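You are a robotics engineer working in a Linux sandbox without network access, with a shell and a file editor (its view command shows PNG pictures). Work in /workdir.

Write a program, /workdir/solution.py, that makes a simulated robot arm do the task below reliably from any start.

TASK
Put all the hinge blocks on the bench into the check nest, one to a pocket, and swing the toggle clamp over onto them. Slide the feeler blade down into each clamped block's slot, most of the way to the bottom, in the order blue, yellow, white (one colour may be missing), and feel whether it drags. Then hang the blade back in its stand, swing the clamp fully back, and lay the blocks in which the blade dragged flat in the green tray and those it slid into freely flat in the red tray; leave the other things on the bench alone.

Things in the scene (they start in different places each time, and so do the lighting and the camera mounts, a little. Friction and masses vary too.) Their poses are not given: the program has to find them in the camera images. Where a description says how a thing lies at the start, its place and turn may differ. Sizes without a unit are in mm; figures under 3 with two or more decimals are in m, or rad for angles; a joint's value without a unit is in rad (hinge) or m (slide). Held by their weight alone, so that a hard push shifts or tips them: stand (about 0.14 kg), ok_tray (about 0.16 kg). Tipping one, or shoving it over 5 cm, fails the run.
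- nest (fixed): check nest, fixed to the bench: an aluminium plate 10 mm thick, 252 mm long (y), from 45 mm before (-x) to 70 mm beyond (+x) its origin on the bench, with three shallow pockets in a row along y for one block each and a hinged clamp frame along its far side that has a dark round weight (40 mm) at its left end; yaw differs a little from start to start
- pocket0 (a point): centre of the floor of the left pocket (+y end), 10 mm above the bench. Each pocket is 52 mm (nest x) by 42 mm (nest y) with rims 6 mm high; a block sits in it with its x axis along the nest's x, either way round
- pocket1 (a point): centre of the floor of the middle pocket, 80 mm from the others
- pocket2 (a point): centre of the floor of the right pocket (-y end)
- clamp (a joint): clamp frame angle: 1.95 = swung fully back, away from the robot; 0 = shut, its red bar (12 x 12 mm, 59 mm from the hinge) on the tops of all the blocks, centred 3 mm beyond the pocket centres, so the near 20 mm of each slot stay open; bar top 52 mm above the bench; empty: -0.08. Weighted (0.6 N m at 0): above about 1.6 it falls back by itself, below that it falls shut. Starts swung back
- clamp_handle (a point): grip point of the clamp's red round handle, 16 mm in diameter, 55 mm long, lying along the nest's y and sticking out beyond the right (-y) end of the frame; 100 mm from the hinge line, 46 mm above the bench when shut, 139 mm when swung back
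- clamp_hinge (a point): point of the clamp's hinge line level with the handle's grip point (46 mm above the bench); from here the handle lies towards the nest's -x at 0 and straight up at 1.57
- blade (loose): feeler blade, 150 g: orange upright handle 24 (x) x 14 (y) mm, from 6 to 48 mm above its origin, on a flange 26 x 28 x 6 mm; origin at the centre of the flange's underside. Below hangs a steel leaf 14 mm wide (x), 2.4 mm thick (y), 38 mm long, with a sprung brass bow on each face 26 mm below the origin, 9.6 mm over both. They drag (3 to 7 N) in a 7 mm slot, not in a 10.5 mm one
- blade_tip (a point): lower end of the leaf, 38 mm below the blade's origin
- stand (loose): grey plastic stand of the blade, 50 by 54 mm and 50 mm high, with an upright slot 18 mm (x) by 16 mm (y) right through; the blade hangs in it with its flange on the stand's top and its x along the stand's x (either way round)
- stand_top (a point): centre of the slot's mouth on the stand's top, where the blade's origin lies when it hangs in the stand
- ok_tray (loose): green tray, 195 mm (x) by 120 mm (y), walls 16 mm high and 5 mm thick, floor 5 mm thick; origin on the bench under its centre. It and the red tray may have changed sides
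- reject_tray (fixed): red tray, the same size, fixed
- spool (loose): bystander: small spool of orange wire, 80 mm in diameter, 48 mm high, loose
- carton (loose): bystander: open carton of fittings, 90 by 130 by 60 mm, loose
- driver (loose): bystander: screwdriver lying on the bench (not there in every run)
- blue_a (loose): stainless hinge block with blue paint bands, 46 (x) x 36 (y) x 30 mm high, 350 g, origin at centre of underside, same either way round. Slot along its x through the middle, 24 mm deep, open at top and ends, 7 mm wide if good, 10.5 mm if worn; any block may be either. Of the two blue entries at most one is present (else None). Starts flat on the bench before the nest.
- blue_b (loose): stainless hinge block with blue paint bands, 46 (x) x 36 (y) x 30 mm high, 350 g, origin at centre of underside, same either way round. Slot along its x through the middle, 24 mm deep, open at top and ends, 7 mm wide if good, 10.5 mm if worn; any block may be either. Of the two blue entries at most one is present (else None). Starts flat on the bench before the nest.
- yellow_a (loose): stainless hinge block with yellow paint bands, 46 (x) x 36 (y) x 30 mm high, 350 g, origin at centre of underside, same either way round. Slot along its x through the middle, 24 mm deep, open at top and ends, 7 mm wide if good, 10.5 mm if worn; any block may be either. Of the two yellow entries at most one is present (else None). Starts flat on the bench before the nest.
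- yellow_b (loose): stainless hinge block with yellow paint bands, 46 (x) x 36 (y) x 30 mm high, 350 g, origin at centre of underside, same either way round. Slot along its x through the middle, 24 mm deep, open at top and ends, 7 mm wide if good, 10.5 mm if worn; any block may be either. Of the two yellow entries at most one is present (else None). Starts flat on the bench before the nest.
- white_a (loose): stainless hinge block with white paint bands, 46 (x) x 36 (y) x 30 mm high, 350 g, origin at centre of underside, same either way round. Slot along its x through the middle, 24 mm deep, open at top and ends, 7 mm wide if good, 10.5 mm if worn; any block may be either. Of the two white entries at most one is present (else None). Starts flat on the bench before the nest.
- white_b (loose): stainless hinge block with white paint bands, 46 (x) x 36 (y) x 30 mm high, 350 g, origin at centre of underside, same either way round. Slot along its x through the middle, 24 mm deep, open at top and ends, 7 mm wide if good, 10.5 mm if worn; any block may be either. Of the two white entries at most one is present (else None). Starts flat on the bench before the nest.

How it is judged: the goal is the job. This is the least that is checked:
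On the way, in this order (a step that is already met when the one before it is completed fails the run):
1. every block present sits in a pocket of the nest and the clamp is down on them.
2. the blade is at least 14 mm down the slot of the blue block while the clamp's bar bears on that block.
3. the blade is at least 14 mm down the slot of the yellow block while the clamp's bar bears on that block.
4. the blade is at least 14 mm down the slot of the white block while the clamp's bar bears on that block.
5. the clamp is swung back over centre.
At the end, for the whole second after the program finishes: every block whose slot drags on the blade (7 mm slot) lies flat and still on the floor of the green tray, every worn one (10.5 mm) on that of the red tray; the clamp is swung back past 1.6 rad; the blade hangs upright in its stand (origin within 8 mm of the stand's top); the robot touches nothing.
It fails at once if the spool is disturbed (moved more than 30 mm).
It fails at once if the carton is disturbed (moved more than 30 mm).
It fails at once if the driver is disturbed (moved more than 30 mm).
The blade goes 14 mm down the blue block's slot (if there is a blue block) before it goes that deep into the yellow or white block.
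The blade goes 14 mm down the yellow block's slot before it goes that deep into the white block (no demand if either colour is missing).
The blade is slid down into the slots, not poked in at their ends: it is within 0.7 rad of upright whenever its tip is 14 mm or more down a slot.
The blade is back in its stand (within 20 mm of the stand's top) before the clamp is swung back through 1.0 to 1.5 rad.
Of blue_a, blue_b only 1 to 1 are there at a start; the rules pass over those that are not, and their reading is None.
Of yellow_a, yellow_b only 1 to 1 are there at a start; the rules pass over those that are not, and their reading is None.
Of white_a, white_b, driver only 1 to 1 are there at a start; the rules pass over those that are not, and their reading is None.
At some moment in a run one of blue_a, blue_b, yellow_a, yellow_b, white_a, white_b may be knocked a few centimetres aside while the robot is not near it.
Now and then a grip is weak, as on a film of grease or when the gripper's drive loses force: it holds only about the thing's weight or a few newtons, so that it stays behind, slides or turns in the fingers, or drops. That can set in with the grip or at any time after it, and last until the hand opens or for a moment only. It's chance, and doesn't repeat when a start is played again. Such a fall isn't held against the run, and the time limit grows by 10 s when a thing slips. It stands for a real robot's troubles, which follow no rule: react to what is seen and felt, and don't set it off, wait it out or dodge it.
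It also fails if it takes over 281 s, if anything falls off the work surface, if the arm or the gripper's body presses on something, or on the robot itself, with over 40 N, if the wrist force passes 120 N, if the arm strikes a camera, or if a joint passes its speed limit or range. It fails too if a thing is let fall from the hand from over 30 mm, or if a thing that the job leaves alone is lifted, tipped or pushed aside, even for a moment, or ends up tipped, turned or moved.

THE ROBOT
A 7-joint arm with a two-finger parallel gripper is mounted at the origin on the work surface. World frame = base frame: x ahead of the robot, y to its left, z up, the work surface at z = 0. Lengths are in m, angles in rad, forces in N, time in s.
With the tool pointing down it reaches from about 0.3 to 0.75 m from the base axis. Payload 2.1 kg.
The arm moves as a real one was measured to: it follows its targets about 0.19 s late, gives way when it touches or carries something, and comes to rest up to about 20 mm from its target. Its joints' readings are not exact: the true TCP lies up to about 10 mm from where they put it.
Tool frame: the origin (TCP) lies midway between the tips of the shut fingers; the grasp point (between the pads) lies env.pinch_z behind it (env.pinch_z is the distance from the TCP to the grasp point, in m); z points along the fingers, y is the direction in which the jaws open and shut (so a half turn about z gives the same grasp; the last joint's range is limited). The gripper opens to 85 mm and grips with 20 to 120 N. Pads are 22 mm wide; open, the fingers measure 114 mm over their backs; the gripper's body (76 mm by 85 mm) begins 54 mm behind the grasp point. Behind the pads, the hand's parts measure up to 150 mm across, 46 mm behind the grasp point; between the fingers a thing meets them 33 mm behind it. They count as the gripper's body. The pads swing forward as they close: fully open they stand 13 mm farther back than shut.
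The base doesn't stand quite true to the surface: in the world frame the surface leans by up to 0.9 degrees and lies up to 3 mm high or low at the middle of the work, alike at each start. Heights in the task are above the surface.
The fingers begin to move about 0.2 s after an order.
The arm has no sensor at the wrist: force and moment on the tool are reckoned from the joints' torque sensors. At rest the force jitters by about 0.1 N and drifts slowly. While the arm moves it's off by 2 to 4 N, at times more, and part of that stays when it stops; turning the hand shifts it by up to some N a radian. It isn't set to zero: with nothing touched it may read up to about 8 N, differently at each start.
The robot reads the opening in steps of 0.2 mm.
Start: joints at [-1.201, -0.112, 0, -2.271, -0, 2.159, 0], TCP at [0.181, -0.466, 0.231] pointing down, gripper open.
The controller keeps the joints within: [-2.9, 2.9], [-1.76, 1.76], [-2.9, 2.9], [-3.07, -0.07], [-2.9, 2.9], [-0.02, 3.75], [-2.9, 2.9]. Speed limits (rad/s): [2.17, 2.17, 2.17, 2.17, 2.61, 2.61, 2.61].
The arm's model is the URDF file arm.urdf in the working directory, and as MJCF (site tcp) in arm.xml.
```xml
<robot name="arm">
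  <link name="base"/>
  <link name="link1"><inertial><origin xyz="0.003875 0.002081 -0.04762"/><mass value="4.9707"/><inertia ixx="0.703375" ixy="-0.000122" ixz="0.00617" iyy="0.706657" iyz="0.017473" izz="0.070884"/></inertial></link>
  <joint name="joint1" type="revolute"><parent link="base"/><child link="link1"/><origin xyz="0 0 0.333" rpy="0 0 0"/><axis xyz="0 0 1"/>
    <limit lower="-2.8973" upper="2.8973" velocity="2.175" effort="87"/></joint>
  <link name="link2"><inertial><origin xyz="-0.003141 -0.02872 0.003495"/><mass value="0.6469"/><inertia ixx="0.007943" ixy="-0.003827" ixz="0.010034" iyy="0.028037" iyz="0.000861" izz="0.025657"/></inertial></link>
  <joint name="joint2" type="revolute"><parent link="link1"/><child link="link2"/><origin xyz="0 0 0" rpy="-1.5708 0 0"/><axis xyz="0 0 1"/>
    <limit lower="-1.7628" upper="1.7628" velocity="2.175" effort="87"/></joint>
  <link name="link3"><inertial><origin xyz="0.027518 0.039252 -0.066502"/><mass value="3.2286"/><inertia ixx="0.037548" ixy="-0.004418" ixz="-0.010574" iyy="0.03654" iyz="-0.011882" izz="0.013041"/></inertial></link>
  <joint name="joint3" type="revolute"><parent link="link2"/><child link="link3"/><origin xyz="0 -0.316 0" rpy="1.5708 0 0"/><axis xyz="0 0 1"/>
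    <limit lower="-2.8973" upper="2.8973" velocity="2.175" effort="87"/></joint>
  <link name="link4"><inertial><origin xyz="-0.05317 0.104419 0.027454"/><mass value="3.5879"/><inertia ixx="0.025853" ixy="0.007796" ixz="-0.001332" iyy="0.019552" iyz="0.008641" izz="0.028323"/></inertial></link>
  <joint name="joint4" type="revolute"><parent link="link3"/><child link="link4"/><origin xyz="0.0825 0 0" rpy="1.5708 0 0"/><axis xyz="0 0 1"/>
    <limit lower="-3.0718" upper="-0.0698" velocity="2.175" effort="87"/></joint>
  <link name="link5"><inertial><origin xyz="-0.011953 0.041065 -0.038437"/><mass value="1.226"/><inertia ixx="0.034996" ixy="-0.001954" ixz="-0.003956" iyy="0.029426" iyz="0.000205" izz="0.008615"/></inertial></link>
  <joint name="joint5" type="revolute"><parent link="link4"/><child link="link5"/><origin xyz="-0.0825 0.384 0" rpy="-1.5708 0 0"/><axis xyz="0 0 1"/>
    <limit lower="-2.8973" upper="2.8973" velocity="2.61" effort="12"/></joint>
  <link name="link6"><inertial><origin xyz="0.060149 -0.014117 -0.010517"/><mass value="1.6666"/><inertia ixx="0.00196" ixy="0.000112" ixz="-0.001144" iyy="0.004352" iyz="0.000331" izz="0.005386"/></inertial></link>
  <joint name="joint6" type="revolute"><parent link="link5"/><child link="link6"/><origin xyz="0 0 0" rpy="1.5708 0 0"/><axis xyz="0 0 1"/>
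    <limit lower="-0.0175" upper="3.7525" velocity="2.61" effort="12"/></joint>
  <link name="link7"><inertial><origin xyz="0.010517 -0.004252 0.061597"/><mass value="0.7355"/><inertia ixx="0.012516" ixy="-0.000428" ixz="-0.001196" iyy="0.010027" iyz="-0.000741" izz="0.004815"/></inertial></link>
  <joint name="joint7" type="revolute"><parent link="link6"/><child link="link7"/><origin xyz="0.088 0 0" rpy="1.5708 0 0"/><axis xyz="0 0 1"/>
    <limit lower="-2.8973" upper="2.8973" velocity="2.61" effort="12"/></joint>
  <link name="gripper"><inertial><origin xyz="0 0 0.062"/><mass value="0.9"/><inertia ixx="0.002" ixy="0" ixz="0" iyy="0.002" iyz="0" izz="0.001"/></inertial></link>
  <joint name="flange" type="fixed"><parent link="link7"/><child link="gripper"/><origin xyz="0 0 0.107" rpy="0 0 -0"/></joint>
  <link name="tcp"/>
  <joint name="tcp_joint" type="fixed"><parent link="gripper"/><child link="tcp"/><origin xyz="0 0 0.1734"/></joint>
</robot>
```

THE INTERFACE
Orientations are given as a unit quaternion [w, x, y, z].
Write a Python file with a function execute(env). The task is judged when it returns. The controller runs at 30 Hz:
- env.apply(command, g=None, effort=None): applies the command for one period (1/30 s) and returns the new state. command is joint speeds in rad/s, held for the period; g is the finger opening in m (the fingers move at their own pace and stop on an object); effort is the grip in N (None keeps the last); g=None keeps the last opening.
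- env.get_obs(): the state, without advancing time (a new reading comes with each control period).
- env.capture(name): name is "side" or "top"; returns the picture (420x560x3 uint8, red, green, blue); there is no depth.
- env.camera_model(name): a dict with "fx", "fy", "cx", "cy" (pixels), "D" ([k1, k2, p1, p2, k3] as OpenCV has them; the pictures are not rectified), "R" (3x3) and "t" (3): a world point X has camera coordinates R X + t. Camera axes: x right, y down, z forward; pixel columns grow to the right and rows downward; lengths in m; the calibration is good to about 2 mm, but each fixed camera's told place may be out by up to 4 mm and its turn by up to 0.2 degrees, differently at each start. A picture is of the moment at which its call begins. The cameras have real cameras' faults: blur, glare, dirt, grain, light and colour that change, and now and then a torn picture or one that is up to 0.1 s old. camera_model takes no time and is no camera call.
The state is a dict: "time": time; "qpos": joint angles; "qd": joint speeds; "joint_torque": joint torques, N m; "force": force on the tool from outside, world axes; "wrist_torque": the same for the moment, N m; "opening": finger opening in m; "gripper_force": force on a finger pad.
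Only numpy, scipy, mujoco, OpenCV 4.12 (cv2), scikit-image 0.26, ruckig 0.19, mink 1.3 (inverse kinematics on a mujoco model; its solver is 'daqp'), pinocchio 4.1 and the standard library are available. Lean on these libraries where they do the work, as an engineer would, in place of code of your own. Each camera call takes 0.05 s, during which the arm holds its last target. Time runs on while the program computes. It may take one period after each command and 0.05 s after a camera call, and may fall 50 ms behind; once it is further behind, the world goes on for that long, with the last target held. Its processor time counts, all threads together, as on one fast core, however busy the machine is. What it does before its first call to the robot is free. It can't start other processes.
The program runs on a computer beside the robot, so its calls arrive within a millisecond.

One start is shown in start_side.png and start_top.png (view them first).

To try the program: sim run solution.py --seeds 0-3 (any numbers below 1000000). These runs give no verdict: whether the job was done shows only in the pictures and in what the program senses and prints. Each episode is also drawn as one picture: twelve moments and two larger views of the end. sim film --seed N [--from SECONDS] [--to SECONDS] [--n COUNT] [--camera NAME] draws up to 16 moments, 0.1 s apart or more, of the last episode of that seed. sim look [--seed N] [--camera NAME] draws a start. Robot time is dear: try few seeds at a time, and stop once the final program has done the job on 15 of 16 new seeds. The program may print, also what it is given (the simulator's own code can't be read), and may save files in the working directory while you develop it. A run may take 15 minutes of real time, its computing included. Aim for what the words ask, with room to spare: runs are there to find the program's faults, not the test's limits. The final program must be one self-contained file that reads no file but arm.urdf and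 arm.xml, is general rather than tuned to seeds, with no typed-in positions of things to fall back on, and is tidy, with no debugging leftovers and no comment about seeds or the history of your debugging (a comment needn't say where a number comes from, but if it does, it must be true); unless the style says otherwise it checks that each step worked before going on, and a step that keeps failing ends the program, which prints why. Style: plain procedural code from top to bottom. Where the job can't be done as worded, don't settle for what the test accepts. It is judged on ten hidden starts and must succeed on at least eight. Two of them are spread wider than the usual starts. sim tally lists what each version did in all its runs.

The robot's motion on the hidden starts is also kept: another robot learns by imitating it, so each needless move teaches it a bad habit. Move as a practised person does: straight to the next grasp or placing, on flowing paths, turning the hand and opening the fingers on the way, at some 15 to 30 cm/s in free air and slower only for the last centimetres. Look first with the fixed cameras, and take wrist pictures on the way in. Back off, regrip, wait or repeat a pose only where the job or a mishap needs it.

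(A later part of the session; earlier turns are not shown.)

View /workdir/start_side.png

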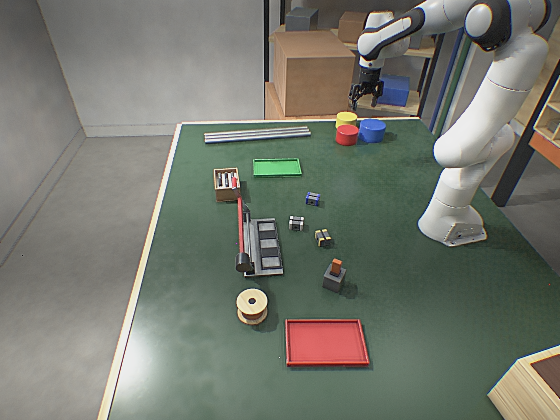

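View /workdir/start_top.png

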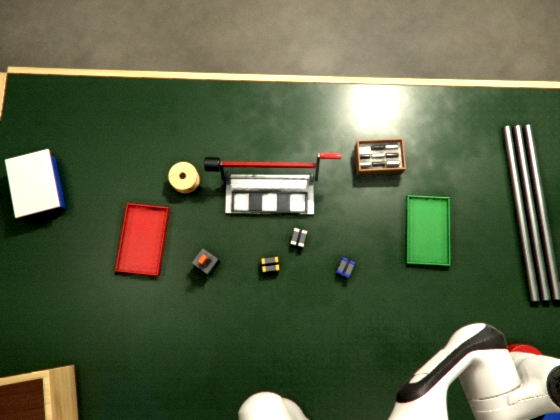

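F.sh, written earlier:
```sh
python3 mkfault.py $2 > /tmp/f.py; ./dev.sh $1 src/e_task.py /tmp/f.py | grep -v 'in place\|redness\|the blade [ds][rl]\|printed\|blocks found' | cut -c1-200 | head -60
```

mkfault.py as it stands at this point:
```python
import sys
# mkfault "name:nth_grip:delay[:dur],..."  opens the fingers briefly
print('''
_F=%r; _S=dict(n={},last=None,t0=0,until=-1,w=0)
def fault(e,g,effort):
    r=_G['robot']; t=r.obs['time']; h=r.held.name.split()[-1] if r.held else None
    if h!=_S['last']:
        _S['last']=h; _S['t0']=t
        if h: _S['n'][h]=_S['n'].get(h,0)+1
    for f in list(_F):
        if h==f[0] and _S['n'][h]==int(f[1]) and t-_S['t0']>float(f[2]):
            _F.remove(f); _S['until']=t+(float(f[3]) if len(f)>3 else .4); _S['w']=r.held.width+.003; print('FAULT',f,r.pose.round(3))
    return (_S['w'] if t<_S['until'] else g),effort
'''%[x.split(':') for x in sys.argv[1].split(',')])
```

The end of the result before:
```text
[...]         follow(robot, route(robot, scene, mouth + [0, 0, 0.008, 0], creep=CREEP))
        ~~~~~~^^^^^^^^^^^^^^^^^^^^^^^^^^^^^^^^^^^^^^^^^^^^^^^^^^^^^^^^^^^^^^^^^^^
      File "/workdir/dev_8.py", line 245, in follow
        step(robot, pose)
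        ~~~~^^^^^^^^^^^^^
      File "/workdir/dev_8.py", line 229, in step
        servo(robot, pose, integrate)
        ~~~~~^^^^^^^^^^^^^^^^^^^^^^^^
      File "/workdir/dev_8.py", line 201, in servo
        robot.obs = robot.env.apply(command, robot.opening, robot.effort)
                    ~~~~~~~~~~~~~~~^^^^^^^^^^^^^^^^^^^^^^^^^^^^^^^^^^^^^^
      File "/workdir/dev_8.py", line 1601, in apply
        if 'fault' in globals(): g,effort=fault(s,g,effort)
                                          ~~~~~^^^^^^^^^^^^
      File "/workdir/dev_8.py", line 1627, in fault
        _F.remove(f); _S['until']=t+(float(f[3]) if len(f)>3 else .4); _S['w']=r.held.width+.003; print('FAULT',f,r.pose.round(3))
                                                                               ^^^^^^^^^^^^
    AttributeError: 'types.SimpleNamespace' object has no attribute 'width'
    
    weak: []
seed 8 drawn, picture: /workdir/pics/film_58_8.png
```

```bash
cd /workdir; sed -i 's/r.held.width/r.held.model.width/' mkfault.py; bash F.sh 6 blade:1:1.3; bash F.sh 7 blade:1:0.9;  bash F.sh 8 blade:1:4.5
```

```text
seed 6: ran (80.63 s, 3.0 s of it while the program computed)
  peaks (forces smoothed over 0.04 s; joint_speed as a share of its limit): {'wrist_N': 10.01, 'joint_speed': 0.61}
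    [7.6]    set down blue block -0.0 0.8
    [12.7]    set down yellow block -0.2 0.7
    [17.8]    clamp 0.1033 [-2.6  2.3 -0.2  0.5  0.7  2.3]
    [22.7] FAULT ['blade', '1', '1.3'] [ 0.473  0.143  0.139 -0.114  0.     0.   ]
    [25.9]    find 1.59 0 [0.567 0.066 0.008 5.505] 0.87 0.86 0.86 0.61 8.18
    [25.9]    find 1.59 0 [ 0.661  0.043  0.014 -0.083] 0.59 0.81 0.5 0.37 20.24
    [25.9]    find 1.74 1.6 [5.670e-01 6.500e-02 3.000e-03 5.462e+00] 0.95 0.81 0.76 0.68 2.75
    [25.9] the blade has fallen over
    [44.1]    hung [-1.5  0.5 32.   0. ]
    [45.5]    hung [-1.9  0.  31.8  0. ]
    [47.1]    hung [-1.2 -0.5 31.7  0. ]
    [48.7]    hung [-1.1 -0.1 31.9  0. ]
    [50.4]    hung [-1.2 -1.1 31.4  0. ]
    [52.0]    hung [-1.4 -0.6 31.6  0. ]
    [53.6]    hung [-0.9 -0.2 31.8  0. ]
    [55.2]    hung [-1.   0.2 31.8  0. ]
    [57.2]    hung [-2.1 -3.4 22.3  0. ]
    [62.8] the fingers did not close properly on the blade
    [65.0]    blade? side [ 1.9 -3.8 -0.   1. ] 0.66 0.45 141.82191128243934 124.8689627094849 114.21672302509478
    [65.0]    blade? top [  2.6   5.5   0.  -25.8] 0.93 0.33 57.72861874736452 49.28492982744584 47.725540093658104
    [65.4]    find 1.59 0 [0.368 0.12  0.005 1.367] 0.9 0.93 0.92 0.47 4.76
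    [65.4]    find 1.59 0 [0.297 0.22  0.    3.772] 0.81 0.67 0.41 -0.03 16.83
    [65.4]    find 1.74 1.6 [0.364 0.121 0.007 1.388] 0.96 0.64 0.96 0.56 6.56
    [65.4] the blade has fallen over
    [68.7] the fingers did not close properly on the blade
    [70.9]    find 1.59 0 [0.374 0.118 0.004 1.367] 0.89 0.94 0.87 0.44 3.59
    [70.9]    find 1.74 1.6 [0.37  0.119 0.007 1.391] 0.96 0.6 0.95 0.59 7.32
    [70.9] the blade has fallen over
    [73.5] the fingers did not close properly on the blade
    [75.7]    find 1.59 0 [0.379 0.115 0.02  1.329] 0.9 0.96 0.88 0.42 19.65
    [75.7]    find 1.74 1.6 [0.376 0.117 0.007 1.357] 0.97 0.66 0.97 0.55 6.74
    [75.7]    find 1.74 1.6 [3.770e-01 1.250e-01 3.000e-03 3.233e+00] 0.78 0.65 0.83 0.65 2.55
    [75.7] the blade has fallen over
    [78.5] the fingers did not close properly on the blade
    [79.2] stopped: the fingers did not close properly on the blade, after 5 tries
    weak: [(22.9, 'blade', 0)]
seed 6 drawn, picture: /workdir/pics/film_59_6.png
seed 7: ran (43.74 s, 3.04 s of it while the program computed)
  peaks (forces smoothed over 0.04 s; joint_speed as a share of its limit): {'wrist_N': 10.75, 'joint_speed': 0.58}
    [6.9]    set down blue block -0.4 -0.1
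    [11.7]    set down yellow block -0.6 -0.5
    [17.0]    clamp 0.1026 [-1.9  2.3 -0.3  1.4 -0.6 -1.6]
    [21.2] FAULT ['blade', '1', '0.9'] [0.404 0.214 0.128 0.447 0.    0.   ]
    [24.4]    find 1.59 0 [0.462 0.135 0.009 6.111] 0.88 0.94 0.85 0.75 9.39
    [24.4]    find 1.74 1.6 [4.630e-01 1.330e-01 5.000e-03 6.075e+00] 0.96 0.67 0.84 0.74 4.69
    [24.4] the blade has fallen over
    [27.1] the fingers did not close properly on the blade
    [29.3]    find 1.59 0 [ 0.463  0.139  0.008 -0.057] 0.86 0.92 0.81 0.76 8.49
    [29.3]    find 1.74 1.6 [ 0.464  0.136  0.007 -0.127] 0.94 0.61 0.82 0.75 6.61
    [29.3]    find 1.74 1.6 [0.419 0.148 0.    1.692] 0.72 0.56 0.65 0.26 11.47
    [29.3] the blade has fallen over
    [32.0] the fingers did not close properly on the blade
    [34.3]    find 1.59 0 [0.463 0.143 0.008 0.005] 0.84 0.93 0.78 0.72 7.87
    [34.3]    find 1.74 1.6 [ 0.464  0.139  0.007 -0.033] 0.95 0.6 0.86 0.77 7.46
    [34.3] the blade has fallen over
    [36.9] the fingers did not close properly on the blade
    [39.2]    find 1.59 0 [0.462 0.146 0.005 0.1  ] 0.85 0.93 0.77 0.72 5.47
    [39.2]    find 1.74 1.6 [0.464 0.142 0.009 0.042] 0.95 0.63 0.85 0.72 8.93
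    [39.2] the blade has fallen over
    [41.8] the fingers did not close properly on the blade
    [42.4] stopped: the fingers did not close properly on the blade, after 5 tries
    weak: [(21.5, 'blade', 0)]
seed 7 drawn, picture: /workdir/pics/film_60_7.png
seed 8: ran (57.59 s, 3.12 s of it while the program computed)
  peaks (forces smoothed over 0.04 s; joint_speed as a share of its limit): {'wrist_N': 7.44, 'joint_speed': 0.61}
    [6.9]    set down blue block -0.3 0.6
    [12.4]    set down yellow block -0.5 -0.3
    [17.5]    clamp 0.1017 [-1.1  1.5 -0.2  0.5  0.   1.8]
    [24.9]    drag blue block -0.38 0.0189 1.3
    [25.3] FAULT ['blade', '1', '4.5'] [0.543 0.008 0.136 0.069 0.    0.   ]
    [28.7]    find 1.59 0 [ 0.482 -0.048  0.     0.299] 0.84 0.85 0.65 0.44 -3.75
    [28.7] the blade has fallen over
    [31.3] the fingers did not close properly on the blade
    [33.6]    find 1.59 0 [ 0.484 -0.046  0.     0.207] 0.9 0.94 0.73 0.52 -5.84
    [33.6]    find 1.74 1.6 [ 0.484 -0.045  0.     0.272] 0.96 0.81 0.78 0.59 -1.72
    [33.6] the blade has fallen over
    [36.1] the fingers did not close properly on the blade
    [38.3]    find 1.59 0 [ 0.484 -0.045  0.     0.116] 0.89 0.9 0.53 0.36 -2.59
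    [38.3] the blade has fallen over
    [40.8] the fingers did not close properly on the blade
    [43.0]    find 1.59 0 [ 0.484 -0.044  0.     0.123] 0.87 0.9 0.6 0.35 -0.07
    [43.0]    find 1.74 1.6 [ 0.483 -0.042  0.     0.165] 0.93 0.82 0.78 0.62 -1.62
    [43.0] the blade has fallen over
    weak: [(25.6, 'blade', 0), (54.9, 'blade', 25)]
seed 8 drawn, picture: /workdir/pics/film_61_8.png
```

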